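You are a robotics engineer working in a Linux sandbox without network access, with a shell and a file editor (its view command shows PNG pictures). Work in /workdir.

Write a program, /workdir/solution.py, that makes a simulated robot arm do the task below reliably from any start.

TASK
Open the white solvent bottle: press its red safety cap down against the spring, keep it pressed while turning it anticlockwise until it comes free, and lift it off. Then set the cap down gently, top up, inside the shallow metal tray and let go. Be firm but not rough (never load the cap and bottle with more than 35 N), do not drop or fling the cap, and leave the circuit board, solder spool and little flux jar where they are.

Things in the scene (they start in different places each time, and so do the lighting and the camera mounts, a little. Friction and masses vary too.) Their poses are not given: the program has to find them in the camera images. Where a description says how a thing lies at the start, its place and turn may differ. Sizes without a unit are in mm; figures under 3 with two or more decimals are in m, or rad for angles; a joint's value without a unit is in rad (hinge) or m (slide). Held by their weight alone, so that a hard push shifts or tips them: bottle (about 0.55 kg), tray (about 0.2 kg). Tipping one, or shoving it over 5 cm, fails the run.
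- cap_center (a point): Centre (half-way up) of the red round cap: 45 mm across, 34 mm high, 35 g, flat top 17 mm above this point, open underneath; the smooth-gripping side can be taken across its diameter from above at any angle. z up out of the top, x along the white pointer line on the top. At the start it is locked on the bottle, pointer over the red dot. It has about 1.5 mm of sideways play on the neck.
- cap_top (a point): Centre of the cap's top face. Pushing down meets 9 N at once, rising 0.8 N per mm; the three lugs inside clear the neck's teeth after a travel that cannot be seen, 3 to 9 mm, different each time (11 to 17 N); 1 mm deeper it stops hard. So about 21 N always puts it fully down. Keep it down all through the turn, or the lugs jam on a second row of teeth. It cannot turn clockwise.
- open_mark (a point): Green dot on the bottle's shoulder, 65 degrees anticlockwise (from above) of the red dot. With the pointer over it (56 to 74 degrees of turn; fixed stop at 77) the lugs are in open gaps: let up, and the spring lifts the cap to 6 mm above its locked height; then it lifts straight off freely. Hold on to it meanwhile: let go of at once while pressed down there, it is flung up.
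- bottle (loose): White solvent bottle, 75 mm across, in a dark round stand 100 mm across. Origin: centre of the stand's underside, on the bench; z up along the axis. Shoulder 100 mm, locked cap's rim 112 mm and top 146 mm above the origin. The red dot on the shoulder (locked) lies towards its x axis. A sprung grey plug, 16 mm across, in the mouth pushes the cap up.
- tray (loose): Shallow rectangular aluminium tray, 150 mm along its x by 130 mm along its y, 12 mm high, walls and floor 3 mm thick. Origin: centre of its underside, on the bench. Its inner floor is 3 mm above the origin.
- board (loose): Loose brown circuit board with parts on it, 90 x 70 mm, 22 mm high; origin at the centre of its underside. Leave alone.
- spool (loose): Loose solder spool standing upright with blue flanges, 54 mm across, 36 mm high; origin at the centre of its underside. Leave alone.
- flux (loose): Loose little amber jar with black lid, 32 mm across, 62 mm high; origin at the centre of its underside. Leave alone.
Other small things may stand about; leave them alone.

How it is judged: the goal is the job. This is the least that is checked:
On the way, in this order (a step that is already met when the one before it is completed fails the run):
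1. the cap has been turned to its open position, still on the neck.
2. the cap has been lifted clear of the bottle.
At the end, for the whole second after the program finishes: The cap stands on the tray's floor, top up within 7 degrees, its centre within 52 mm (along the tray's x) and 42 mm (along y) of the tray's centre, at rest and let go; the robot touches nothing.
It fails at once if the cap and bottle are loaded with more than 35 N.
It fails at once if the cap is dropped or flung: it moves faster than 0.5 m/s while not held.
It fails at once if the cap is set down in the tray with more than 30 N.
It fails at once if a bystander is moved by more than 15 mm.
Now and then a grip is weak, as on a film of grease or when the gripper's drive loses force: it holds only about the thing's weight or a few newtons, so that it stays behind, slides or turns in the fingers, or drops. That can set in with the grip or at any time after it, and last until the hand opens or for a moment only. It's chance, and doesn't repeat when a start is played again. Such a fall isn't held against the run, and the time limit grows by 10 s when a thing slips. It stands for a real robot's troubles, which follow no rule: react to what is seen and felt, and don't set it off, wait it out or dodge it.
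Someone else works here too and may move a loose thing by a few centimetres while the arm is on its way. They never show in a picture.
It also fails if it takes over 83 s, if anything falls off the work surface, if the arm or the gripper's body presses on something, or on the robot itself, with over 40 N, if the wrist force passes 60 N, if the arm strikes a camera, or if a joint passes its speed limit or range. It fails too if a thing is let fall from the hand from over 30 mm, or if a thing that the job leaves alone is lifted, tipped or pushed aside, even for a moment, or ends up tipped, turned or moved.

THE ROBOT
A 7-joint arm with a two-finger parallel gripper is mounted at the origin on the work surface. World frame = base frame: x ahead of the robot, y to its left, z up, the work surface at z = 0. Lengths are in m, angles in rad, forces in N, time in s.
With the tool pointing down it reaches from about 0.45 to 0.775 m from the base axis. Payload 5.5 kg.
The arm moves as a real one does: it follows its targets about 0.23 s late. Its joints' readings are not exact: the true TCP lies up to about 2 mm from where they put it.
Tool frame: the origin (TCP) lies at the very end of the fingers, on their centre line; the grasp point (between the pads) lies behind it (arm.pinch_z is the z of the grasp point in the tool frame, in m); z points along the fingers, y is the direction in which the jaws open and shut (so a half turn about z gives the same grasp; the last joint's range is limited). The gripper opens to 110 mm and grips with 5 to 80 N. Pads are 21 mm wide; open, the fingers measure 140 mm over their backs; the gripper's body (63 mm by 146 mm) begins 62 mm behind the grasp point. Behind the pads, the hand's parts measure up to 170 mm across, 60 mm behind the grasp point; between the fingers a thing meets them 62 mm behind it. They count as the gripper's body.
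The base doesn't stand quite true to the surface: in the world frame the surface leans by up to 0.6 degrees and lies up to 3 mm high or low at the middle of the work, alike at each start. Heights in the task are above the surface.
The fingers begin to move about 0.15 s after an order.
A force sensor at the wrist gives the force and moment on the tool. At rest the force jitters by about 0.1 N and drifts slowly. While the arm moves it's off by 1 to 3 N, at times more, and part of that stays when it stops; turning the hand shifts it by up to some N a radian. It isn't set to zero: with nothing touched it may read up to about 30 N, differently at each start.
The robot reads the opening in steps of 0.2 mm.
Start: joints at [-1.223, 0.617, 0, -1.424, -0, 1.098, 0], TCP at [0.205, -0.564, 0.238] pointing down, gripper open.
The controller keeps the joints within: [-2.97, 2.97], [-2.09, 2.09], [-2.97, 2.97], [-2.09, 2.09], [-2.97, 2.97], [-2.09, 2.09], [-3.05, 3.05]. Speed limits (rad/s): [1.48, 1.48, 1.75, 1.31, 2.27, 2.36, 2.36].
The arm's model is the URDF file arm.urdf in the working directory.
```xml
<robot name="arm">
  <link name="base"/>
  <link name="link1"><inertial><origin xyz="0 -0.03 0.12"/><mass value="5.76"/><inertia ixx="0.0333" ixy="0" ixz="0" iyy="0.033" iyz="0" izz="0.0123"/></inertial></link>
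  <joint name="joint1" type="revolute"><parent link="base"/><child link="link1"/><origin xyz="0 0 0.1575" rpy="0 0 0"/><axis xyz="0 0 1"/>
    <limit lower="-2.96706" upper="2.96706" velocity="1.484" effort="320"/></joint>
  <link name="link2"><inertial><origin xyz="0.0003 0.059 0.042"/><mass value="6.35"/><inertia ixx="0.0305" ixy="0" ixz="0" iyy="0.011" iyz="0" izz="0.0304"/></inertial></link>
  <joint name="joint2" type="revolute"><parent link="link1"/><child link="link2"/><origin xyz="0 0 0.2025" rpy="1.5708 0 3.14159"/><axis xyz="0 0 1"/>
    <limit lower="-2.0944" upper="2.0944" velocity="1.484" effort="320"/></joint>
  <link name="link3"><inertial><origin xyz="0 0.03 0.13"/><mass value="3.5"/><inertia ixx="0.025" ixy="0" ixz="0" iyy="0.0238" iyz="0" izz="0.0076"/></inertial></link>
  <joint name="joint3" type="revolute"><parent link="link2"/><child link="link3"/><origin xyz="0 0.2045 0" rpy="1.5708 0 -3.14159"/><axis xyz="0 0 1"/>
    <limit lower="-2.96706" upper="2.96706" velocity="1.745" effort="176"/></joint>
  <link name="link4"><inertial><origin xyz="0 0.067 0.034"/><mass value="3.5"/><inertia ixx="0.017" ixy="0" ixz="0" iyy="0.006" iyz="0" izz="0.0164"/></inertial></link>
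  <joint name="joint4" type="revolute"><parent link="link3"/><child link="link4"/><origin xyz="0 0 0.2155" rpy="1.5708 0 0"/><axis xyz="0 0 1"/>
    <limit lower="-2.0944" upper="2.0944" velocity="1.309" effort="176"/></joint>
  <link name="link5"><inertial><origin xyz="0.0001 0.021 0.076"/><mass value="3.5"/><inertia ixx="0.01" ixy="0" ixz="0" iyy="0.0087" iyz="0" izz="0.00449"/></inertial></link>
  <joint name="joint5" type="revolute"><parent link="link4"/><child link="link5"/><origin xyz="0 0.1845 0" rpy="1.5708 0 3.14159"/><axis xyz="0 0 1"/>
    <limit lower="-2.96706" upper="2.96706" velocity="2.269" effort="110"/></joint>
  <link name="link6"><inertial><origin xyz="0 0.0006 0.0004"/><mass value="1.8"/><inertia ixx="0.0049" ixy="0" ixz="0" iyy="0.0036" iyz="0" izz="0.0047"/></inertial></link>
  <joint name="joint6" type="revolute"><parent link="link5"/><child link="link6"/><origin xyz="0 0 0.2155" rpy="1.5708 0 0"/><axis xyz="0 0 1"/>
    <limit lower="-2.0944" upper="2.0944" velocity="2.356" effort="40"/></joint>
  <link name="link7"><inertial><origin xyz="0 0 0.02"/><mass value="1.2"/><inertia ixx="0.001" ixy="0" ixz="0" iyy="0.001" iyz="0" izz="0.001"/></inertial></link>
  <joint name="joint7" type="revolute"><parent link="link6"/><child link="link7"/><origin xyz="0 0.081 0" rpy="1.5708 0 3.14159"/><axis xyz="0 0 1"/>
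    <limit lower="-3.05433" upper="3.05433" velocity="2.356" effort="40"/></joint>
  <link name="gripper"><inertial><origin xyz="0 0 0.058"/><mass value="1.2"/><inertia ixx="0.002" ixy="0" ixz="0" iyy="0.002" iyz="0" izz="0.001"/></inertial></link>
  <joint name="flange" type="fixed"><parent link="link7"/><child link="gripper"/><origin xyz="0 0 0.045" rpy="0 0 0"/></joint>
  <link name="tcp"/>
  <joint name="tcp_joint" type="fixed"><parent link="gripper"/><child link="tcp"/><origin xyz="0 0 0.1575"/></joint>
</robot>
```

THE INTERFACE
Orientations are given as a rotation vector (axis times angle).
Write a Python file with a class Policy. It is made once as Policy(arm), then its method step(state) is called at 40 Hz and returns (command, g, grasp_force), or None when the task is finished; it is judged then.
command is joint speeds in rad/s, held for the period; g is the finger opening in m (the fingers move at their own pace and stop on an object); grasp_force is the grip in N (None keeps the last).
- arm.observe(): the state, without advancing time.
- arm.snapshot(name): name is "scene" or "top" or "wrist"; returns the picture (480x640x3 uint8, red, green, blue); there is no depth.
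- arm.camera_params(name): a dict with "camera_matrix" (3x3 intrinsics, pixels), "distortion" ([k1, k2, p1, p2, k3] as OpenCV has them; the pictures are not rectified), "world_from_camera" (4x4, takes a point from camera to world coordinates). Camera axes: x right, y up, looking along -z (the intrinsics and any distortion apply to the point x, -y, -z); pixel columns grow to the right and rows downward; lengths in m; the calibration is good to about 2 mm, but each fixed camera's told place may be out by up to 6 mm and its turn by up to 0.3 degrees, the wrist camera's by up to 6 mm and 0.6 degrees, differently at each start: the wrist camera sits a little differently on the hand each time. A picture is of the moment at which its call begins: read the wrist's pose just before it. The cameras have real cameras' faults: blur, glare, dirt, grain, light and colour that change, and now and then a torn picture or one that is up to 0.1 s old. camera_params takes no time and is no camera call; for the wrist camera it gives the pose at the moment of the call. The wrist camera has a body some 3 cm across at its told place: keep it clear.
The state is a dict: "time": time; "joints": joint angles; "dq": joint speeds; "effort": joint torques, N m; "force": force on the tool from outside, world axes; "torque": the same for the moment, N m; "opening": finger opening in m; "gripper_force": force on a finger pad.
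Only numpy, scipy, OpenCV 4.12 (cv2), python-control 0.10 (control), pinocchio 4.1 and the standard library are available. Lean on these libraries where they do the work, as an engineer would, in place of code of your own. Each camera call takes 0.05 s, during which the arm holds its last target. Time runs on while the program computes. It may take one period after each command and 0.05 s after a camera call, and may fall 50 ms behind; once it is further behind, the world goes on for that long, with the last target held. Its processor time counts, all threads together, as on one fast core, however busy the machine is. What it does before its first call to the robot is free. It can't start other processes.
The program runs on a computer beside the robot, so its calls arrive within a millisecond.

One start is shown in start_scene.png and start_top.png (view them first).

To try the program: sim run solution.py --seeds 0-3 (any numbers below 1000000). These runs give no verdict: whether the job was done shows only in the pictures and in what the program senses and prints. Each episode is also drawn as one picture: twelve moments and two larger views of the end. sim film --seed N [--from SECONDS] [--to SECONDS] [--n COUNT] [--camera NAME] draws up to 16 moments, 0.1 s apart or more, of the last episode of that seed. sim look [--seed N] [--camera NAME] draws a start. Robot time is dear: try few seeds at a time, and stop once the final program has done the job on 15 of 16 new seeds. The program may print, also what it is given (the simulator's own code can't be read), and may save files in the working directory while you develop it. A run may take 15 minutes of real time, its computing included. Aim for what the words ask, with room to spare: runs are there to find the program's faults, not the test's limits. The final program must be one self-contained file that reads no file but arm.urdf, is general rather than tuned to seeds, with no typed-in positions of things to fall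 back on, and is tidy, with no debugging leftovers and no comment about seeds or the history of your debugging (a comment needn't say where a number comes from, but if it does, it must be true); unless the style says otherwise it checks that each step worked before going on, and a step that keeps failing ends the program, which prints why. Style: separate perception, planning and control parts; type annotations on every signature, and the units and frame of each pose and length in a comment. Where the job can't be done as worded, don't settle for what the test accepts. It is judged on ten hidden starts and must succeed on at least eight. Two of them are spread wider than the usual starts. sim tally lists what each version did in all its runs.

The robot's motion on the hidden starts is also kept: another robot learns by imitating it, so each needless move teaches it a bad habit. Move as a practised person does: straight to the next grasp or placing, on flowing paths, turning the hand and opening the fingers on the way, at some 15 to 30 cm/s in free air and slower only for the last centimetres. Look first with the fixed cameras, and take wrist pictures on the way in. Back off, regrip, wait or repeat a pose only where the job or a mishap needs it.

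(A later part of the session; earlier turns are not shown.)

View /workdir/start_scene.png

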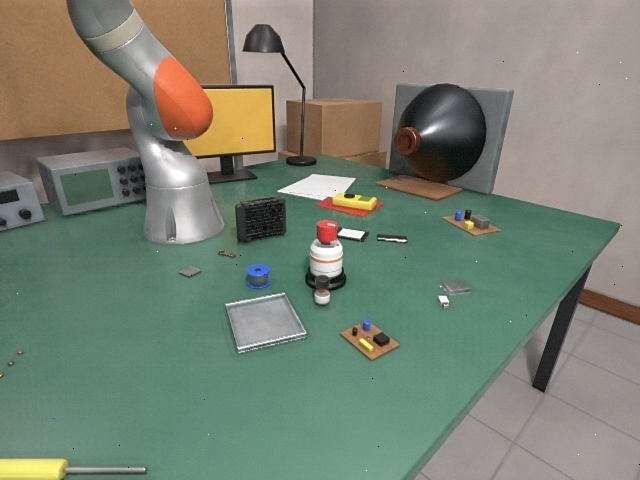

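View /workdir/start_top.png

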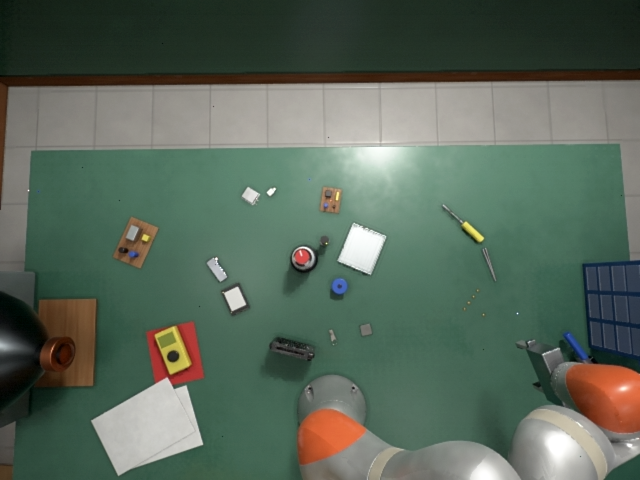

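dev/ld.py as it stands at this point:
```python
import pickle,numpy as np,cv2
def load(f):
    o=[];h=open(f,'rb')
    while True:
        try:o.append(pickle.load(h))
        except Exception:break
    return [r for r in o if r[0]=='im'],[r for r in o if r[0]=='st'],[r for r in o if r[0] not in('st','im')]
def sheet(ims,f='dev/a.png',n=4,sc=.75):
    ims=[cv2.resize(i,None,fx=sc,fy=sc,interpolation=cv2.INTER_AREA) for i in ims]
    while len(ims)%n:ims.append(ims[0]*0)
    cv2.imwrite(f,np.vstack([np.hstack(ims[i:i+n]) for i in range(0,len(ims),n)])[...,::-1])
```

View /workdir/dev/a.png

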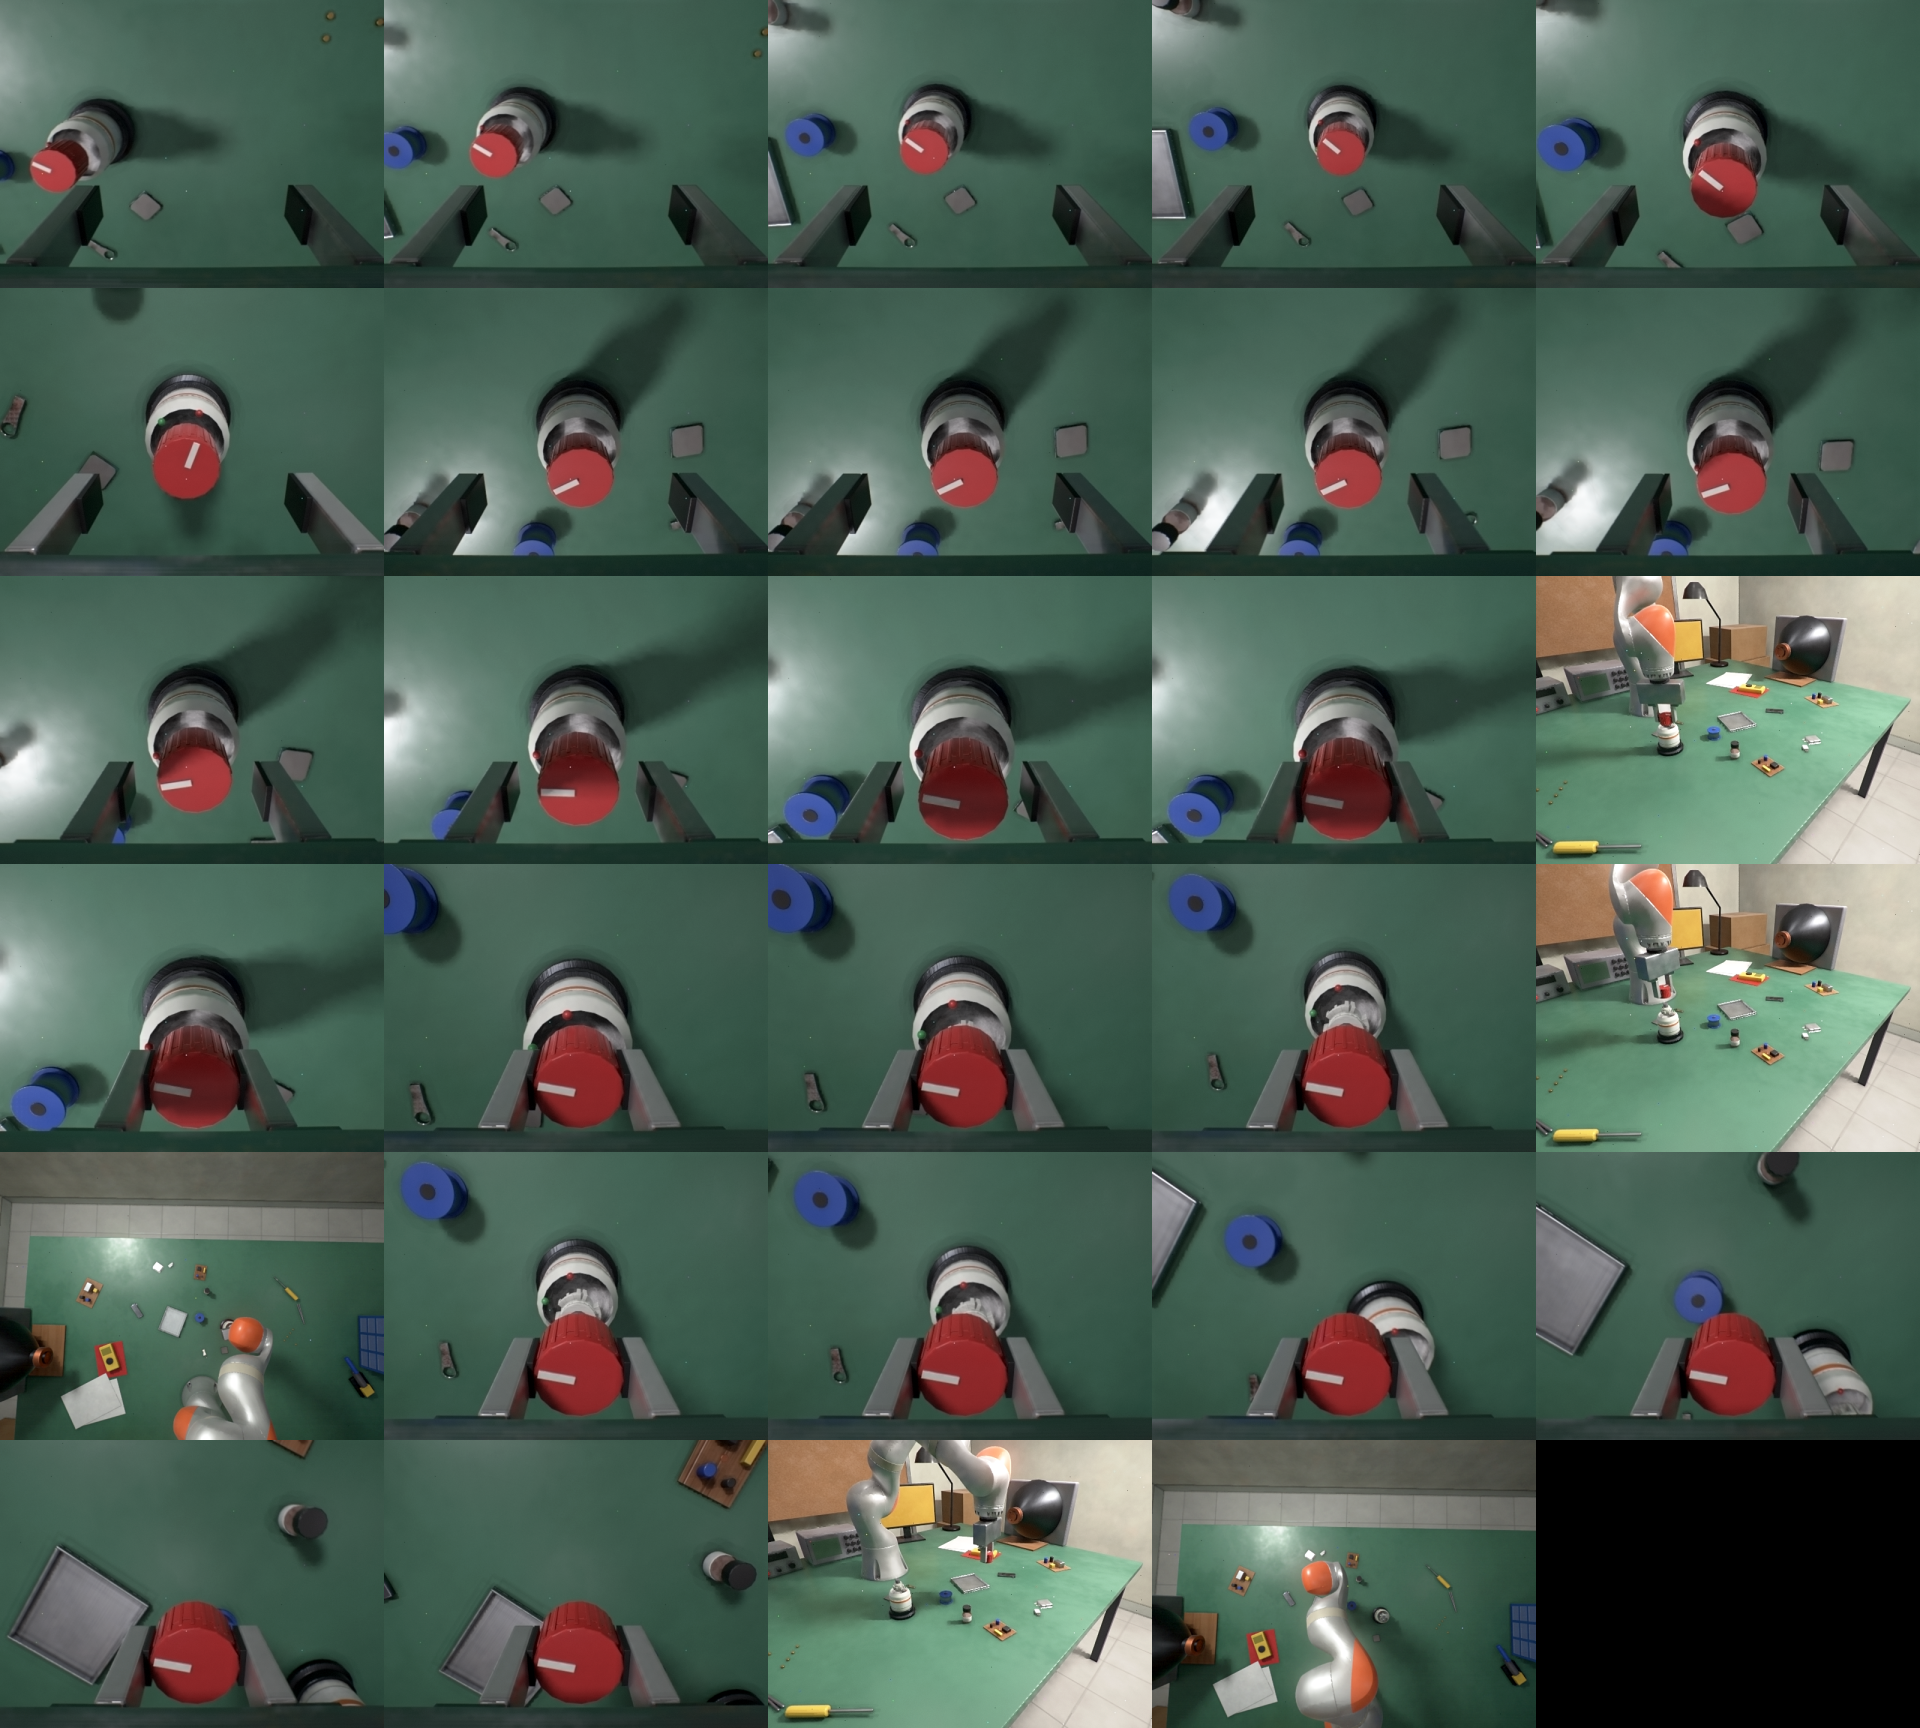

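```bash
cd /workdir; cat > dev/idf.py <<'E'
import sys;sys.path.insert(0,'dev')
from ld import *
from scipy.optimize import least_squares
from scipy.signal import lfilter
I,S,_=load('dev/e570455.pkl')
t=np.array([s[2]['time'] for s in S]);qc=np.array([s[4] for s in S]);q=np.array([s[2]['joints'] for s in S])
tt=np.arange(0,t[-1],.001)
def cmd(v):
    T=np.c_[t,t+.0249].ravel();V=np.c_[np.r_[v[0],v[:-1]],v].ravel();return np.interp(tt,T,V)
def mod(u,p):
    u0=u[0];u=np.interp(tt-p[0],tt,u)-u0
    for a in p[1:]:
        k=1-np.exp(-.001/abs(a));u=lfilter([k],[1,k-1],u)
    return np.interp(t,tt,u+u0)
for j in(0,1,3,6):
  u=cmd(qc[:,j]);m=(t<17)|(t>26.5)
  for p0 in([.1,.1],[.05,.08,.1],[.05,.05,.06,.07]):
    s=least_squares(lambda p:(mod(u,p)-q[:,j])[m],p0);print(j,s.x.round(4),s.fun.std())
z=np.array([s[3][2] for s in S]);zm=mod(cmd(z),s.x)
f0=[s for s in S if s[1]=='grip'][0][2]['force']
for i in np.where((t>19.15)&(t<19.8))[0]:print('%.3f %.3f %.3f %.3f %.2f'%(t[i],z[i]*1e3,zm[i]*1e3,S[i][5][2,3]*1e3,S[i][2]['force'][2]-f0[2]))
for i in np.where((t>16.2)&(t<16.5))[0]:print(t[i],S[i][2]['opening'],S[i][2]['gripper_force'])
E
python3 dev/idf.py; python3 -c "
import sys;sys.path.insert(0,'dev')
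from ld import *
I,S,_=load('dev/e570455.pkl')
sheet([I[k][5][130:480,170:470] for k in(15,20,22,23,26,27)],n=3,sc=2)"
```

View /workdir/dev/a.png

```text
0 [0.0762 0.1466] 0.0003379701336930752
0 [0.0222 0.1004 0.1004] 0.00021008567645715596
0 [2.220e-02 1.000e-04 1.004e-01 1.004e-01] 0.000210085676858082
1 [0.0786 0.1437] 0.00021196381960622497
1 [0.0287 0.0731 0.1205] 0.00016968843789101057
1 [ 0.0287  0.0731 -0.      0.1205] 0.00016968843937764164
3 [0.0774 0.1454] 0.00030527221615050823
3 [0.0226 0.1001 0.1001] 0.00022231790599662972
3 [ 0.0226 -0.      0.1001  0.1001] 0.00022231790554386906
6 [0.0779 0.1421] 0.0007831718490257898
6 [0.024  0.0804 0.1156] 0.0006176616536996397
6 [0.024  0.0803 0.0003 0.1156] 0.0006176596165829845
19.175 113.446 114.526 114.721 14.14
19.200 113.340 114.412 114.611 13.95
19.225 113.237 114.300 114.499 14.16
19.250 113.142 114.188 114.387 14.64
19.275 113.047 114.078 114.280 14.66
19.300 113.095 113.968 114.188 24.19
19.325 113.213 113.860 114.149 28.89
19.350 113.338 113.755 114.114 34.15
19.375 113.463 113.660 114.090 38.36
19.400 113.588 113.581 114.066 40.66
19.425 113.713 113.523 114.052 42.38
19.450 113.838 113.486 114.059 42.24
19.475 113.963 113.471 114.057 41.77
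19.500 114.088 113.475 114.069 40.42
19.525 114.213 113.497 114.085 37.99
19.550 114.338 113.535 114.101 35.42
19.575 114.463 113.587 114.123 32.38
19.600 114.574 113.651 114.147 28.42
19.625 114.620 113.726 114.183 24.05
19.650 114.601 113.809 114.211 19.76
19.675 114.521 113.897 114.246 15.61
19.700 114.423 113.987 114.280 14.51
19.725 114.327 114.070 114.335 14.58
19.750 114.232 114.143 114.393 14.65
19.775 114.136 114.199 114.446 14.61
16.225 0.06992000000000001 0.0
16.25 0.06992000000000001 0.0
16.275 0.06992000000000001 0.0
16.3 0.06992000000000001 0.0
16.325 0.06688000000000001 0.0
16.35 0.06080000000000001 0.0
16.375 0.05301 0.0
16.4 0.044840000000000005 33.13739895109393
16.425 0.04465 40.00525171402842
16.45 0.04465 39.999619565787725
16.475 0.04465 39.999488041503355
```

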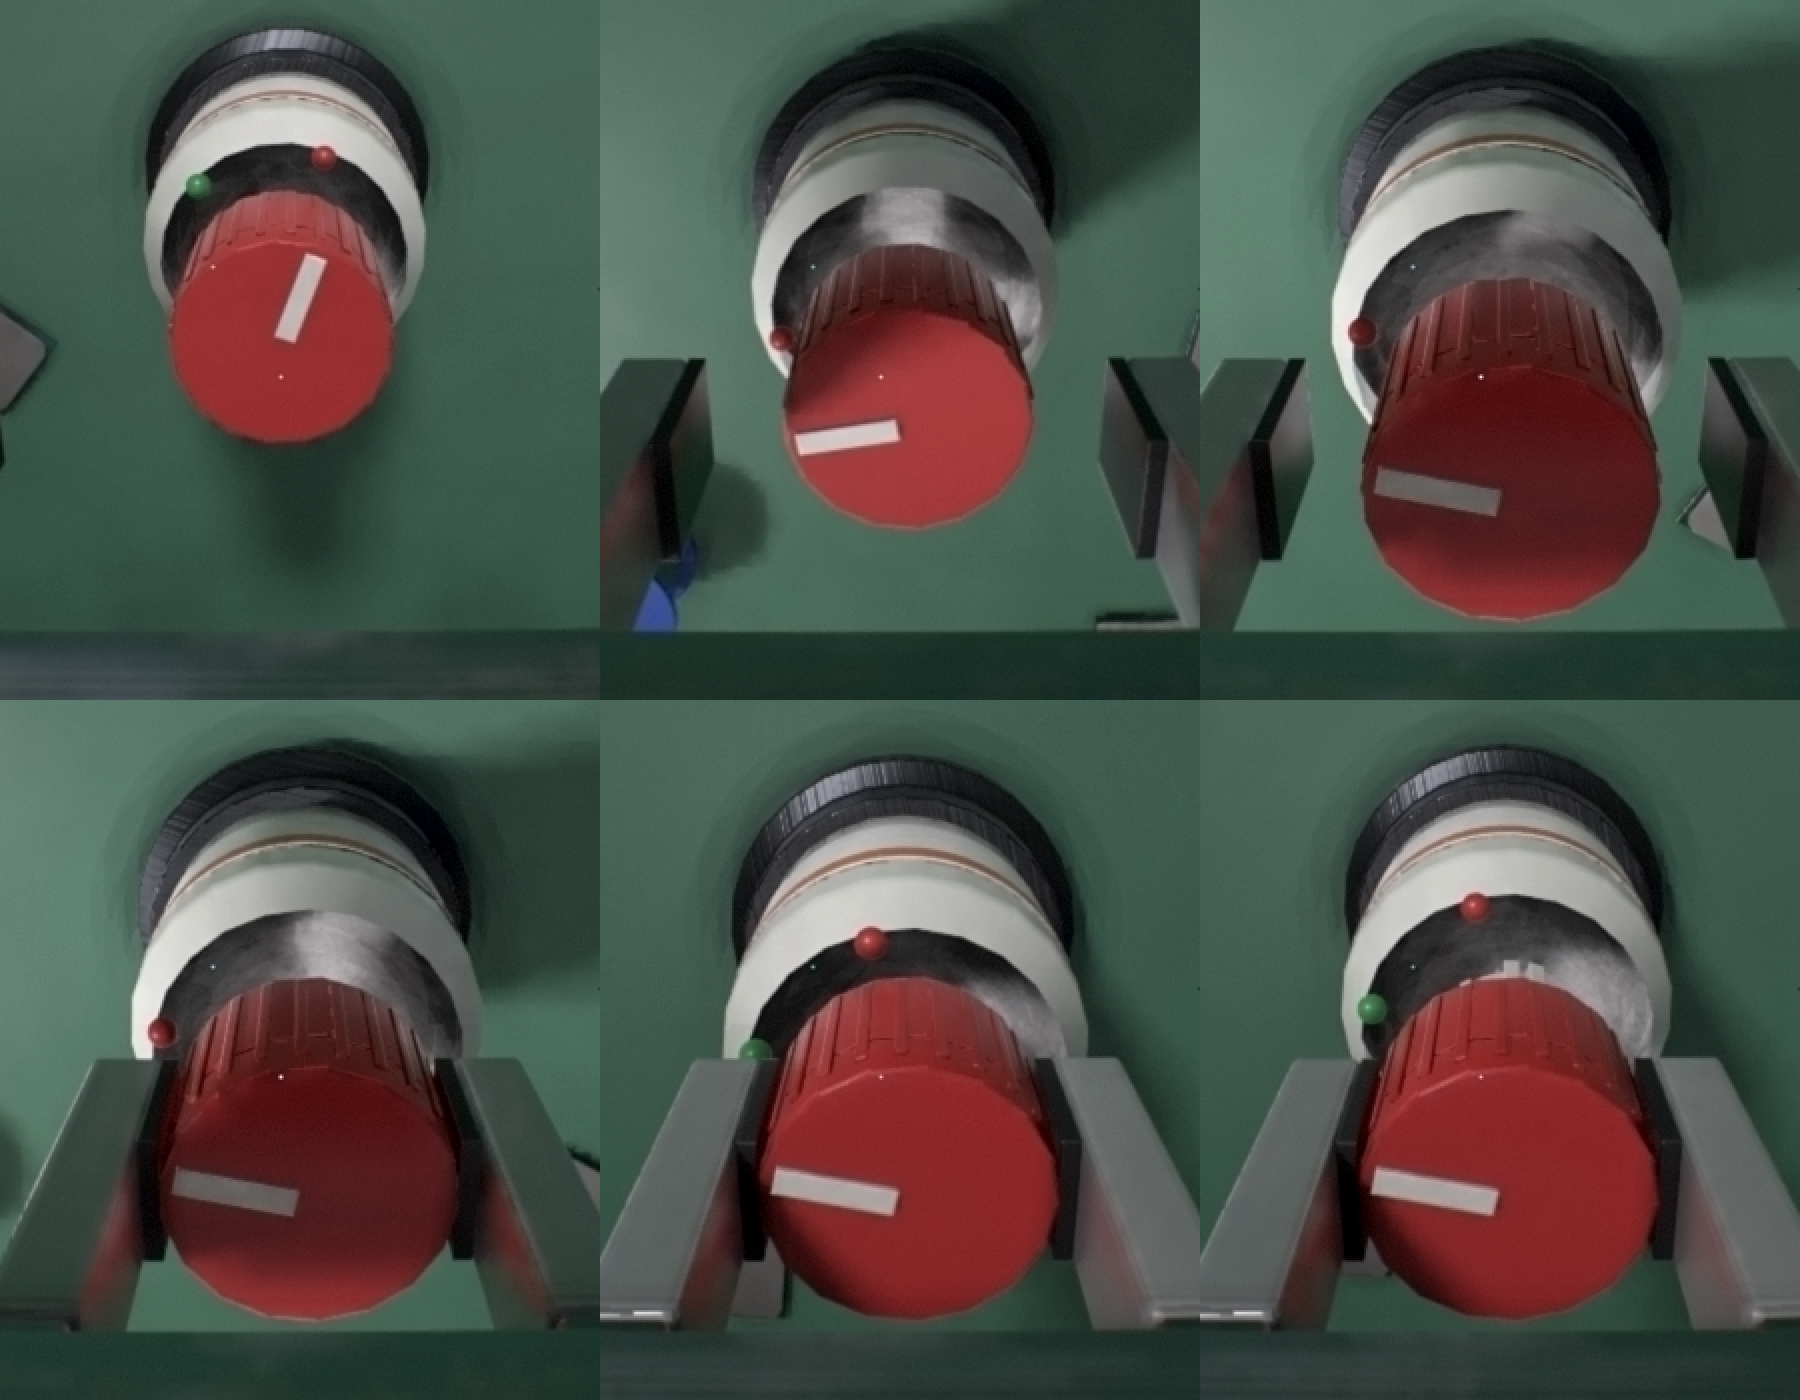

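```bash
cd /workdir; cat > dev/part1.py <<'E'
"""Open a push-and-turn safety cap and set it down in a tray.

Lengths are in m, angles in rad, forces in N and times in s. Poses are in the world frame (the robot's
base frame, z up) unless a comment names the tool frame (origin at the fingertips, z along the fingers,
y along the jaws' travel). A "yaw" is the world bearing of the side of the hand that carries the camera.
"""
from __future__ import annotations

from dataclasses import dataclass
from typing import Any, Callable, Generator, Optional

import cv2
import numpy as np
import pinocchio as pin
from scipy.optimize import least_squares
from scipy.spatial.transform import Rotation

Array = np.ndarray
cv2.setNumThreads(1)

# The things (m, rad). Heights are above the bench.
CAP_RADIUS = 0.0225
CAP_HEIGHT = 0.034
CAP_LOCKED_Z = 0.129            # centre of the locked cap
OPEN_TURN = np.radians(65.0)    # from the red dot to the green dot, anticlockwise
DOT_RING = 0.030                # radius at which the dots lie on the shoulder
DOT_Z = 0.100
TRAY_SIZE = (0.150, 0.130)
TRAY_RIM_Z = 0.012
TRAY_FLOOR_Z = 0.003
WORK_AREA = ((0.25, 0.90), (-0.55, 0.55))   # x and y ranges that are searched (m, world)

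# The fingers (m, tool frame).
PAD_HALF_WIDTH = 0.0104
PAD_LENGTH = 0.0263
PAD_THICKNESS = 0.003
FINGER_THICKNESS = 0.0144       # pad included
FULL_OPENING = 0.110

UP = np.array([0.0, 0.0, 1.0])


def wrap(angle: float) -> float:
    """The same angle (rad) within +-pi."""
    return float((angle + np.pi) % (2 * np.pi) - np.pi)


def unit(vectors: Array) -> Array:
    return vectors / (np.linalg.norm(vectors, axis=-1, keepdims=True) + 1e-12)


def bearing(vector: Array) -> float:
    """Direction (rad) of a vector's x-y part."""
    return float(np.arctan2(vector[1], vector[0]))


def heading(angle: Any) -> Array:
    """Level unit vector(s) at the given bearing(s) (rad)."""
    return np.stack([np.cos(angle), np.sin(angle), np.zeros_like(angle)], axis=-1)


def transform(pose: Array, points: Array) -> Array:
    """Points (m) taken through a 4x4 pose."""
    return points @ pose[:3, :3].T + pose[:3, 3]


# ======================================================================================================
# Perception
# ======================================================================================================

@dataclass
class View:
    """A picture with the camera that took it."""
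    image: Array                    # RGB
    matrix: Array                   # intrinsics (pixels)
    distortion: Array
    pose: Array                     # 4x4, world from camera (m); the camera looks along its -z
    tool: Optional[Array] = None    # wrist pictures only: 4x4, world from tool (m)
    opening: float = 0.0            # wrist pictures only: finger opening (m)

    def project(self, points: Array) -> Array:
        """Pixels of world points (m) of any array shape; points far out of view land outside the picture."""
        local = (points - self.pose[:3, 3]) @ self.pose[:3, :3]
        depth = np.maximum(-local[..., 2], 1e-3)
        x, y = local[..., 0] / depth, -local[..., 1] / depth
        r2 = np.minimum(x * x + y * y, 2.0)
        k1, k2, p1, p2, k3 = self.distortion
        gain = 1 + r2 * (k1 + r2 * (k2 + r2 * k3))
        u = x * gain + 2 * p1 * x * y + p2 * (r2 + 2 * x * x)
        v = y * gain + 2 * p2 * x * y + p1 * (r2 + 2 * y * y)
        return np.stack([u, v], axis=-1) * np.diag(self.matrix)[:2] + self.matrix[:2, 2]

    def on_level(self, pixel: Array, height: float) -> Array:
        """World point (m) at which a pixel's ray meets the level plane z = height."""
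        x, y = cv2.undistortPoints(np.float64(pixel).reshape(1, 1, 2), self.matrix, self.distortion)[0, 0]
        ray = self.pose[:3, :3] @ np.array([x, -y, -1.0])
        return self.pose[:3, 3] + ray * (height - self.pose[2, 3]) / ray[2]

    def pixel_size(self, point: Array) -> float:
        """Length (m) that one pixel covers at a world point."""
        return float(np.linalg.norm(point - self.pose[:3, 3]) / self.matrix[0, 0])

    def free_mask(self, holding: bool) -> Array:
        """1 where the picture shows the scene, 0 where it shows the hand or the cap held in it."""
        mask = np.ones(self.image.shape[:2], np.uint8)
        if self.tool is None:
            return mask
        half = self.opening / 2
        boxes = [((-0.011, 0.011), (side * half, side * (half + 0.015)), (-0.075, 0.0)) for side in (1, -1)]
        boxes.append(((-0.032, 0.032), (-0.073, 0.073), (-0.085, -0.0745)))
        if holding:
            boxes.append(((-0.025, 0.025), (-0.024, 0.024), (-0.026, 0.016)))
        for box in boxes:
            corners = np.stack(np.meshgrid(*box), axis=-1).reshape(-1, 3)    # m, tool frame
            pixels = np.clip(self.project(transform(self.tool, corners)), -3000, 3000)
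            cv2.fillConvexPoly(mask, cv2.convexHull(np.int32(pixels)), 0)
        return mask


@dataclass
class Cap:
    centre: Array   # m, world
    axis: Array     # unit vector out of the top, world


def sample(image: Array, pixels: Array) -> Array:
    """Bilinear samples at a 2-D array of pixels; 0 outside the picture."""
    return cv2.remap(image, np.float32(pixels), None, cv2.INTER_LINEAR)


def redness(image: Array) -> Array:
    """How far red stands above green and blue, as a share of the brightness; orange and brown count less."""
    red, green, blue = cv2.split(np.float32(image))
    return (red - np.maximum(green, blue) - np.maximum(green - blue, 0)) / (red + green + blue + 30)


def level_grid(xs: Array, ys: Array, height: float) -> Array:
    """World points (m) on a level plane; x runs along the columns and y along the rows."""
    x, y = np.meshgrid(xs, ys)
    return np.stack([x, y, np.full_like(x, height)], axis=-1)


def peak_offsets(response: Array) -> tuple[Array, Array]:
    """For each row: where its peak lies, to a fraction of a sample from the row's middle, and its height."""
    rows = np.arange(len(response))
    index = response[:, 1:-1].argmax(axis=1) + 1
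    before, peak, after = (response[rows, index + k] for k in (-1, 0, 1))
    fraction = np.clip(0.5 * (before - after) / np.minimum(before - 2 * peak + after, -1e-6), -0.5, 0.5)
    return index + fraction - (response.shape[1] - 1) / 2, peak


def edge_normals(view: View, points: Array, tangents: Array) -> tuple[Array, Array]:
    """Pixels of points on 3-D edges (m, in the frame of the view's pose), and the edges' normals there."""
    pixels = view.project(points)
    along = unit(view.project(points + 1e-4 * tangents) - pixels)
    return pixels, along[:, ::-1] * [1, -1]


def across_edges(image: Array, pixels: Array, normals: Array, reach: int) -> Array:
    """The picture's slope along each normal, up to `reach` pixels to either side."""
    steps = np.arange(-reach - 1, reach + 2)[None, :, None]
    profiles = sample(image, pixels[:, None] + steps * normals[:, None])
    return profiles[:, 2:] - profiles[:, :-2]


def finger_outline(opening: float) -> tuple[Array, Array]:
    """Points (m, tool frame) and tangents on those finger edges that the wrist camera sees against the bench."""
    w, inner = PAD_HALF_WIDTH, opening / 2
    back, stem = inner + FINGER_THICKNESS, inner + PAD_THICKNESS
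    edges = [((-w, back, -0.002), (-w, back, -0.045), 16), ((-w, back - 0.001, 0), (-w, inner + 0.001, 0), 12),
             ((0.002 - w, inner, 0), (w - 0.002, inner, 0), 12), ((w, inner, -0.002), (w, inner, -0.024), 12),
             ((w, inner + 0.0007, -PAD_LENGTH), (w, stem - 0.0007, -PAD_LENGTH), 3),
             ((w, stem, -0.029), (w, stem, -0.038), 5)]
    points = np.vstack([np.linspace(a, b, n) for a, b, n in edges])
    tangents = np.vstack([np.tile(unit(np.subtract(b, a)), (n, 1)) for a, b, n in edges])
    return np.vstack([points, points * [1, -1, 1]]), np.vstack([tangents, tangents * [1, -1, 1]])


def calibrate_wrist_camera(view: View) -> Optional[Array]:
    """The camera's true mount (4x4, tool from camera, m), fitted to the outline of the open fingers."""
    told = np.linalg.inv(view.tool) @ view.pose
    points, tangents = finger_outline(view.opening)
    image = cv2.GaussianBlur(np.float32(view.image), (0, 0), 1.0)

    def mounted(change: Array) -> View:
        """The view in the tool frame, its mount shifted (mm) and turned (degrees)."""
        mount = told.copy()
        mount[:3, 3] += change[:3] / 1000
        mount[:3, :3] = Rotation.from_rotvec(change[3:], degrees=True).as_matrix() @ told[:3, :3]
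        return View(view.image, view.matrix, view.distortion, mount)

    shifts = np.stack(np.meshgrid(*[np.arange(-9, 9.1, 0.6)] * 2, np.arange(-7.5, 7.6, 1.5)), -1).reshape(-1, 3)
    nominal = mounted(np.zeros(6))
    normals = edge_normals(nominal, points, tangents)[1][::2]
    pixels = nominal.project(points[None, ::2] - shifts[:, None] / 1000)
    contrast = np.abs(sample(image, pixels + 2 * normals) - sample(image, pixels - 2 * normals)).sum(axis=2)
    change = np.r_[shifts[np.sqrt(contrast).sum(axis=1).argmax()], 0, 0, 0]
    for reach in (4, 3):
        pixels, normals = edge_normals(mounted(change), points, tangents)
        offsets = peak_offsets(np.linalg.norm(across_edges(image, pixels, normals, reach), axis=2))[0]
        found = pixels + offsets[:, None] * normals

        def misfit(trial: Array) -> Array:
            gaps = ((mounted(trial).project(points) - found) * normals).sum(axis=1)
            return np.r_[gaps, trial[:3] / 8, trial[3:] / 0.6]

        fit = least_squares(misfit, change, loss="soft_l1", f_scale=0.5, max_nfev=8)
        change = fit.x
    return mounted(change).pose if np.mean(np.abs(fit.fun[:-6]) < 1.0) > 0.7 else None


def locate_cap(views: list[View], heights: tuple[float, ...]) -> Optional[Array]:
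    """Rough centre (m, world) of the cap: the cap-sized spot that the fixed cameras agree is red."""
    step = 0.004
    xs, ys = (np.arange(*span, step) for span in WORK_AREA)
    reds = [np.clip(redness(cv2.blur(view.image, (3, 3))), 0, 0.25) for view in views]
    best_score, best = 0.02, None
    for height in heights:
        grid = level_grid(xs, ys, height)
        seen = [sample(red, view.project(grid)) for red, view in zip(reds, views)]
        spots = [np.maximum(cv2.blur(s, (11, 11)) - 1.5 * cv2.blur(s, (41, 41)), 0) for s in seen]
        score = np.prod([spot + 0.005 for spot in spots], axis=0) ** (1 / len(views))
        if score.max() > best_score:
            best_score, best = score.max(), grid.reshape(-1, 3)[score.argmax()]
    return best


def cap_outline(cap: Cap, eye: Array) -> tuple[Array, Array]:
    """Points (m, from the cap's centre, world axes) and tangents on the cap's outline as seen from `eye`."""
    sight = eye - cap.centre
    axis = cap.axis if cap.axis @ sight > 0 else -cap.axis
    near = unit(sight - (sight @ axis) * axis)
    side = np.cross(axis, near)
    graze = np.arccos(min(1.0, CAP_RADIUS / max(sight @ near, 1e-6)))
    angles = np.r_[np.linspace(-np.pi, np.pi, 64, endpoint=False), [graze] * 6, [-graze] * 6]
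    radial = np.outer(np.cos(angles), near) + np.outer(np.sin(angles), side)
    levels = np.r_[np.where(np.abs(angles[:64]) < graze, -0.5, 0.5), np.tile(np.linspace(-0.4, 0.4, 6), 2)]
    tangents = np.vstack([np.cross(axis, radial[:64]), np.tile(axis, (12, 1))])
    return CAP_RADIUS * radial + CAP_HEIGHT * np.outer(levels, axis), tangents


def spot_cap(view: View, expected: Array, within: float) -> Optional[Array]:
    """Centre (m, world) of the cap-sized red patch nearest `expected`, taken to lie at the same height."""
    red = redness(cv2.blur(cv2.resize(view.image, None, fx=0.25, fy=0.25, interpolation=cv2.INTER_AREA), (2, 2)))
    level = max(0.03, 0.35 * float(cv2.blur(red, (5, 5)).max()))
    mask = cv2.morphologyEx(np.uint8(red > level), cv2.MORPH_CLOSE, np.ones((5, 5), np.uint8))
    _, _, stats, centroids = cv2.connectedComponentsWithStats(mask)
    best = None
    for area, centroid in zip(stats[1:, cv2.CC_STAT_AREA], centroids[1:]):
        centre = view.on_level(4 * centroid - 0.5, expected[2])
        share = area * (4 * view.pixel_size(centre)) ** 2 / (np.pi * CAP_RADIUS ** 2)
        gap = np.linalg.norm(centre - expected)
        if 0.5 < share < 3.0 and gap < within:
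            best, within = centre, gap
    return best


def fit_cap(view: View, guess: Cap, spread: Array, tilt_spread: float = 0.0) -> tuple[Cap, float]:
    """Fit the cap's outline to a wrist picture; also returns the share of the outline that matched.

    `spread` (m, world axes) and `tilt_spread` (rad) say how far the guess may be out.
    """
    image = cv2.GaussianBlur(np.float32(view.image[..., 1]) - view.image[..., 0], (0, 0), 1.2)
    free = cv2.erode(view.free_mask(holding=False), np.ones((7, 7), np.uint8))
    scale = np.r_[spread, [tilt_spread] * 3]
    change, cap, matched = np.zeros(6), guess, 0.0
    for reach in (14, 7, 3):
        points, tangents = cap_outline(cap, view.pose[:3, 3])
        pixels, normals = edge_normals(view, cap.centre + points, tangents)
        normals *= np.sign(((pixels - view.project(cap.centre)) * normals).sum(axis=1))[:, None]
        offsets, strength = peak_offsets(across_edges(image, pixels, normals, reach))
        visible = sample(free, pixels[None])[0] > 0
        good = visible & (strength > max(1.5, 0.15 * np.percentile(strength, 75)))
        if good.sum() < 20:
            return cap, 0.0
        moves = [np.tile(e, (len(points), 1)) for e in np.eye(3)] + [np.cross(e, points) for e in np.eye(3)]
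        slopes = np.stack([((view.project(cap.centre + points + 1e-4 * m) - pixels) * normals).sum(axis=1) / 1e-4
                           for m in moves], axis=1)[good] * scale
        step, gaps = np.zeros(6), offsets[good]
        for _ in range(6):
            weighted = slopes.T / (1 + (gaps / (0.3 * reach)) ** 2) / 4
            step = np.linalg.solve(weighted @ slopes + np.eye(6), weighted @ offsets[good] - change)
            gaps = offsets[good] - slopes @ step
        change += step
        cap = Cap(cap.centre + (step * scale)[:3], Rotation.from_rotvec((step * scale)[3:]).apply(cap.axis))
        matched = float(np.sum(np.abs(gaps) < 1.5) / max(visible.sum(), 45))
    return cap, matched


def find_pointer(view: View, cap: Cap) -> Optional[Array]:
    """Direction (world) of the white line on the cap's face towards `cap.axis`; None if that face has none."""
    first = unit(np.cross([0.6, 0.8, 0.0] if abs(cap.axis[2]) > 0.5 else UP, cap.axis))
    second = np.cross(cap.axis, first)
    a, b = np.meshgrid(*[np.arange(-0.0195, 0.0196, 0.0005)] * 2)    # m, in the face
    face = cap.centre + cap.axis * CAP_HEIGHT / 2 + a[..., None] * first + b[..., None] * second
    colour = cv2.GaussianBlur(np.float32(sample(view.image, view.project(face))), (0, 0), 1.0)
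    pale = (colour[..., 1] + colour[..., 2] + 5) / (2 * colour[..., 0] + 5)
    pale = cv2.morphologyEx(pale, cv2.MORPH_TOPHAT, np.ones((15, 15), np.uint8)) * (np.hypot(a, b) < 0.0195)
    level = np.percentile(pale, 98.5)
    count, labels, stats, _ = cv2.connectedComponentsWithStats(np.uint8(pale > level / 2))
    if count < 2 or level < 0.08:
        return None
    line = labels == 1 + stats[1:, cv2.CC_STAT_AREA].argmax()
    spots = np.stack([a[line], b[line]], axis=1)
    if not 120 < len(spots) < 600:
        return None
    variances, directions = np.linalg.eigh(np.cov(spots.T))
    along, middle = directions[:, 1], spots.mean(axis=0)
    if variances[1] < 4 * variances[0] or abs(along @ unit(middle)) < 0.9:
        return None
    direction = unit(along * np.sign(along @ middle) + unit(middle))
    return direction[0] * first + direction[1] * second


def find_open_bearing(view: View, neck: Array, expected: float) -> Optional[float]:
    """World bearing (rad) of the green dot, read from whichever dot on the shoulder is in plain view.

    `neck` (m, world) is the centre of the locked cap and `expected` the bearing to search around.
    """
    angles = expected + np.radians(np.arange(-50.0, 50.1, 0.5))
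    radii = DOT_RING + np.arange(-0.002, 0.0021, 0.0005)
    shoulder = neck + UP * (DOT_Z - CAP_LOCKED_Z)
    free = view.free_mask(holding=False)
    hull = view.project(neck + cap_outline(Cap(neck, UP), view.pose[:3, 3])[0] * [1.1, 1.1, 1.2])
    cv2.fillConvexPoly(free, cv2.convexHull(np.int32(hull)), 0)
    best_strength, best = 0.06, None
    for channel, behind in ((1, 0.0), (0, OPEN_TURN)):
        pixels = view.project(shoulder + radii[:, None, None] * heading(angles - behind))
        colour = cv2.blur(np.float32(sample(view.image, pixels)), (9, 3))
        tint = (colour[..., channel] - np.delete(colour, channel, axis=2).max(axis=2)) / (colour.sum(axis=2) + 30)
        tint = np.maximum(tint, 0).mean(axis=0)
        dot = tint - np.maximum(np.roll(tint, 22), np.roll(tint, -22))
        seen = cv2.erode(sample(free, pixels), np.ones((17, 21), np.uint8))[0] > 0
        dot[:22] = dot[-22:] = dot[~seen] = 0
        if dot.max() > best_strength:
            best_strength = dot.max()
            around = slice(dot.argmax() - 14, dot.argmax() + 15)
            best = float(np.average(angles[around], weights=np.maximum(tint[around] - tint[around].max() / 2, 0)))
    return best


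@dataclass
class Tray:
    centre: Array   # m, world x and y
    yaw: float      # rad, bearing of the long side

    def contains(self, point: Array, margin: float) -> bool:
        """Whether a world point (m) lies over the tray, at least `margin` (m) from its outer edges."""
        offset = point[:2] - self.centre
        local = [offset @ heading(self.yaw)[:2], offset @ heading(self.yaw + np.pi / 2)[:2]]
        return bool(np.all(np.abs(local) < np.array(TRAY_SIZE) / 2 - margin))


def edge_field(view: View, grid: Array, holding: bool) -> Array:
    """Edges on a level grid as doubled-angle vectors: (1, 0) is a clear edge across x, (-1, 0) one across y."""
    pixels = view.project(grid)
    blur = max(0.6, 0.4 * (grid[0, 1, 0] - grid[0, 0, 0]) / view.pixel_size(grid.mean(axis=(0, 1))))
    flat = np.log(np.float32(sample(cv2.GaussianBlur(view.image, (0, 0), blur), pixels)) + 12)
    seen = cv2.erode(sample(view.free_mask(holding), pixels), np.ones((5, 5), np.uint8))
    flat = np.dstack([flat.mean(axis=2), 2 * (flat[..., 1] - flat[..., 0])])
    gx, gy = cv2.Scharr(flat, -1, 1, 0) / 32, cv2.Scharr(flat, -1, 0, 1) / 32
    xx, yy, xy = (cv2.GaussianBlur(g[..., 0] + g[..., 1], (0, 0), 0.7) for g in (gx * gx, gy * gy, gx * gy))
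    floor = 4 * np.median((xx + yy)[seen > 0]) + 6e-4 if seen.any() else 1.0
    return np.dstack([xx - yy, 2 * xy]) * (seen / (xx + yy + floor))[..., None]


def find_tray(views: list[View], middle: Array, reach: float, yaws: Array, step: float,
              holding: bool = False) -> tuple[Tray, float]:
    """The tray-sized rectangle of edges within `reach` of `middle` (m, world), and its score from 0 to 1.

    Each of `yaws` (rad) is tried, and with it the yaw a quarter turn on; `step` (m) is the grid's pitch.
    """
    half = int((reach + 0.105) / step)
    offsets = step * np.arange(-half, half + 1)
    grid = level_grid(middle[0] + offsets, middle[1] + offsets, TRAY_RIM_Z - 0.001)
    field = np.float32(np.mean([edge_field(view, grid, holding) for view in views], axis=0))
    long, short = (int(round((size / 2 - 0.001) / step)) for size in TRAY_SIZE)
    inner = int(reach / step)

    def shifted(image: Array, dx: int, dy: int) -> Array:
        return image[half - inner + dy:half + inner + 1 + dy, half - inner + dx:half + inner + 1 + dx]

    best_score, best = -1.0, Tray(middle, 0.0)
    for yaw in yaws:
        across = field[..., 0] * np.float32(np.cos(2 * yaw)) + field[..., 1] * np.float32(np.sin(2 * yaw))
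        turn = cv2.getRotationMatrix2D((half, half), float(np.degrees(yaw)), 1.0)
        across = cv2.warpAffine(across, turn, across.shape)
        for a, b, quarter in ((long, short, 0.0), (short, long, np.pi / 2)):
            ends, sides = cv2.blur(across, (1, 2 * b - 3)), -cv2.blur(across, (2 * a - 3, 1))
            score = np.sqrt(np.maximum(shifted(ends, a, 0) + shifted(ends, -a, 0), 0)
                            * np.maximum(shifted(sides, 0, b) + shifted(sides, 0, -b), 0)) / 2
            _, peak, _, (column, row) = cv2.minMaxLoc(score)
            if peak > best_score:
                offset = step * ((column - inner) * heading(yaw) + (row - inner) * heading(yaw + np.pi / 2))
                best_score, best = peak, Tray(middle + offset[:2], float(yaw + quarter))
    return best, best_score
E
cat > dev/t1.py <<'E'
import sys,time;sys.path.insert(0,'dev')
from ld import *
from part1 import *
np.set_printoptions(precision=2,suppress=True,linewidth=200)
I,S,_=load(sys.argv[1])
def V(i,M=None):
    p=i[4];v=View(i[5],p['camera_matrix'],p['distortion'],p['world_from_camera'])
    if i[1]=='wrist':
        v.tool=i[6];v.opening=i[3]['opening']
        if M is not None:v.pose=v.tool@M
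    return v
t=time.time();c=locate_cap([V(I[0]),V(I[1])],(.135,));print(c,time.time()-t)
t=time.time();tr,s=find_tray([V(I[0]),V(I[1])],np.array([.55,0]),.42,np.radians(np.arange(0,90,5)),.0037);print(tr,s,time.time()-t)
for i in I[2:6]+I[13:17]:
  v=V(i);t=time.time();M=calibrate_wrist_camera(v);T0=np.linalg.inv(v.tool)@v.pose
  print(None if M is None else ((M-T0)[:3,3]*1e3,Rotation.from_matrix(M[:3,:3]@T0[:3,:3].T).as_rotvec(degrees=True)),time.time()-t, v.opening)
M=calibrate_wrist_camera(V(I[2]));c[2]=.129
for i in I[3:]:
  v=V(i,M);t=time.time()
  if i[2] in('carry','lift'):
    print(i[1],find_tray([v],tr.centre,.07,tr.yaw+np.radians(np.arange(-15,16,5)),.0025,True),time.time()-t)
  if i[1]!='wrist':continue
  t=time.time()
  e=c if v.opening>.05 else v.tool[:3,3]+[0,0,.007]
  p=spot_cap(v,e,.08)
  if p is None:print(i[2],None);continue
  cap,m=fit_cap(v,Cap(p,UP),np.array([.01,.01,.01]));po=find_pointer(v,cap);ob=None if po is None else find_open_bearing(v,np.r_[cap.centre[:2],.129],np.radians(100))
  print(i[2],p*1e3,cap.centre*1e3,'%.2f'%m,transform(np.linalg.inv(v.tool),cap.centre)*1e3,None if po is None else round(np.degrees(bearing(po)),1),ob and round(np.degrees(ob),1),'%.3f'%(time.time()-t))
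E
python3 dev/t1.py dev/e570455.pkl
```

```text
[ 0.41 -0.15  0.14] 0.14787864685058594
Tray(centre=array([0.44, 0.18]), yaw=2.792526803190927) 0.8637005686759949 0.09152841567993164
(array([-0.13,  1.14,  1.94]), array([ 0.18, -0.16,  0.12])) 0.9471826553344727 0.11058000000000001
(array([-0.12,  1.16,  1.95]), array([ 0.18, -0.17,  0.12])) 0.2389521598815918 0.11058000000000001
(array([-0.15,  1.13,  2.1 ]), array([ 0.18, -0.13,  0.12])) 0.16664648056030273 0.11001000000000001
(array([-0.14,  1.1 ,  2.1 ]), array([ 0.17, -0.13,  0.13])) 0.15810847282409668 0.11001000000000001
(array([-1.64,  3.18,  2.68]), array([ 0.65,  0.41, -0.4 ])) 0.16864275932312012 0.11001000000000001
(array([-2.52,  2.25,  3.28]), array([ 0.43,  0.85, -0.17])) 0.1617121696472168 0.11001000000000001
(array([0.29, 1.38, 1.81]), array([ 0.27, -0.33,  0.07])) 0.1360023021697998 0.11001000000000001
(array([-0.09,  1.1 ,  2.05]), array([ 0.18, -0.16,  0.14])) 0.15318918228149414 0.11001000000000001
go None
go None
go None
go None
go None
go None
go [ 410.24 -150.37  129.  ] [ 413.47 -143.3   127.12] 0.94 [ 56.95 198.82 111.85] None None 0.011
go [ 413.02 -143.16  129.  ] [ 412.45 -143.81  126.46] 0.87 [ 23.38 137.84 112.83] 30.3 None 0.013
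go [ 411.15 -143.39  129.  ] [ 408.73 -138.23  114.65] 0.64 [ 12.52  84.74 124.95] 26.4 75.6 0.013
go [ 409.91 -144.11  129.  ] [ 409.44 -145.02  124.17] 0.76 [  4.46  35.23 115.67] 28.5 89.4 0.017
cal [ 409.65 -145.72  129.  ] [ 409.7  -146.52  126.43] 0.87 [  5.     4.   113.58] 29.1 92.3 0.013
cal [ 408.4  -145.13  129.  ] [ 409.84 -146.49  128.45] 0.96 [ 4.86  4.08 41.61] 29.9 93.2 0.013
cal [ 409.22 -148.61  129.  ] [ 410.26 -147.59  129.36] 1.00 [-1.49  4.98 40.64] 27.9 93.6 0.013
cal [ 410.5  -141.93  129.  ] [ 411.03 -145.97  128.91] 0.70 [ 6.07 -1.86 41.1 ] 30.5 None 0.017
down [ 410.5  -141.93  129.  ] [ 411.03 -145.86  128.76] 0.70 [ 6.18 -1.86 41.24] 30.5 None 0.016
down [ 410.6  -142.04  129.  ] [ 411.01 -145.71  128.61] 0.71 [ 6.23 -1.74 40.29] 30.4 None 0.014
down [ 410.24 -142.2   129.  ] [ 410.86 -145.9   129.07] 0.75 [ 5.32 -1.02 32.33] 30.5 None 0.015
down [ 409.12 -142.03  129.  ] [ 410.52 -145.82  129.18] 0.77 [ 4.03 -0.23 19.49] 30.4 None 0.016
down [ 408.22 -142.    129.  ] [ 410.23 -146.    129.51] 0.73 [ 2.3  -0.01  5.55] 30.0 93.8 0.014
down [ 407.1  -142.54  129.  ] [ 410.13 -146.26  130.12] 0.92 [ 0.56 -0.34 -8.1 ] 30.6 94.7 0.013
grip [ 407.61 -142.48  129.  ] [ 410.23 -145.98  129.95] 0.60 [ 0.7  -0.08 -7.95] 30.9 94.2 0.015
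press [ 407.32 -141.85  121.13] [ 410.22 -145.57  120.71] 0.56 [ 1.25  0.05 -6.58] 32.3 92.5 0.015
turn [ 407.21 -146.48  121.23] [ 411.35 -146.61  124.27] 0.60 [ -0.12  -0.05 -10.04] 93.7 94.5 0.014
up [ 406.17 -146.77  141.39] [ 410.97 -146.33  144.93] 0.58 [ -0.25   0.06 -10.54] 93.4 93.3 0.013
wrist (Tray(centre=array([0.45, 0.1 ]), yaw=2.5307274153917776), 0.09603322297334671) 0.009452104568481445
lift [ 406.19 -146.95  186.92] [ 411.   -146.42  190.4 ] 0.60 [ -0.26  -0.04 -10.48] 93.6 93.1 0.017
scene (Tray(centre=array([0.43, 0.19]), yaw=2.792526803190927), 0.7315385937690735) 0.009943723678588867
top (Tray(centre=array([0.44, 0.18]), yaw=2.792526803190927), 0.9370327591896057) 0.00960683822631836
wrist (Tray(centre=array([0.45, 0.1 ]), yaw=2.5307274153917776), 0.09717435389757156) 0.009519100189208984
carry [ 406.26 -147.06  186.97] [ 410.96 -146.43  190.33] 0.60 [ -0.21  -0.04 -10.36] 93.7 93.1 0.013
wrist (Tray(centre=array([0.45, 0.1 ]), yaw=4.276056667386108), 0.09476391971111298) 0.012285709381103516
carry [ 411.54 -136.94  186.99] [ 416.27 -136.5   190.26] 0.58 [ -0.19   0.08 -10.27] 93.7 None 0.016
wrist (Tray(centre=array([0.44, 0.17]), yaw=2.792526803190927), 0.3172031044960022) 0.010199785232543945
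carry [440.76 -84.4  187.03] [445.27 -83.79 189.87] 0.60 [-0.12  0.05 -9.84] 94.4 None 0.013
wrist (Tray(centre=array([0.43, 0.21]), yaw=2.792526803190927), 0.5419087409973145) 0.01043248176574707
carry [485.2   -2.54 187.09] [489.9   -1.93 189.95] 0.60 [-0.19  0.03 -9.86] 94.6 None 0.017
wrist (Tray(centre=array([0.43, 0.21]), yaw=2.792526803190927), 0.7351273894309998) 0.012023687362670898
carry [529.74  80.76 187.1 ] [534.89  81.53 191.09] 0.60 [ -0.59  -0.06 -10.99] 93.3 None 0.013
wrist (Tray(centre=array([0.43, 0.21]), yaw=2.792526803190927), 0.3253910541534424) 0.010143280029296875
carry [565.15 149.45 186.98] [570.15 149.92 190.2 ] 0.60 [ -0.22  -0.02 -10.21] 93.7 None 0.014
scene (Tray(centre=array([0.42, 0.21]), yaw=2.792526803190927), 0.7226793169975281) 0.013234853744506836
top (Tray(centre=array([0.46, 0.18]), yaw=4.625122517784973), 0.2550404369831085) 0.012088775634765625
```

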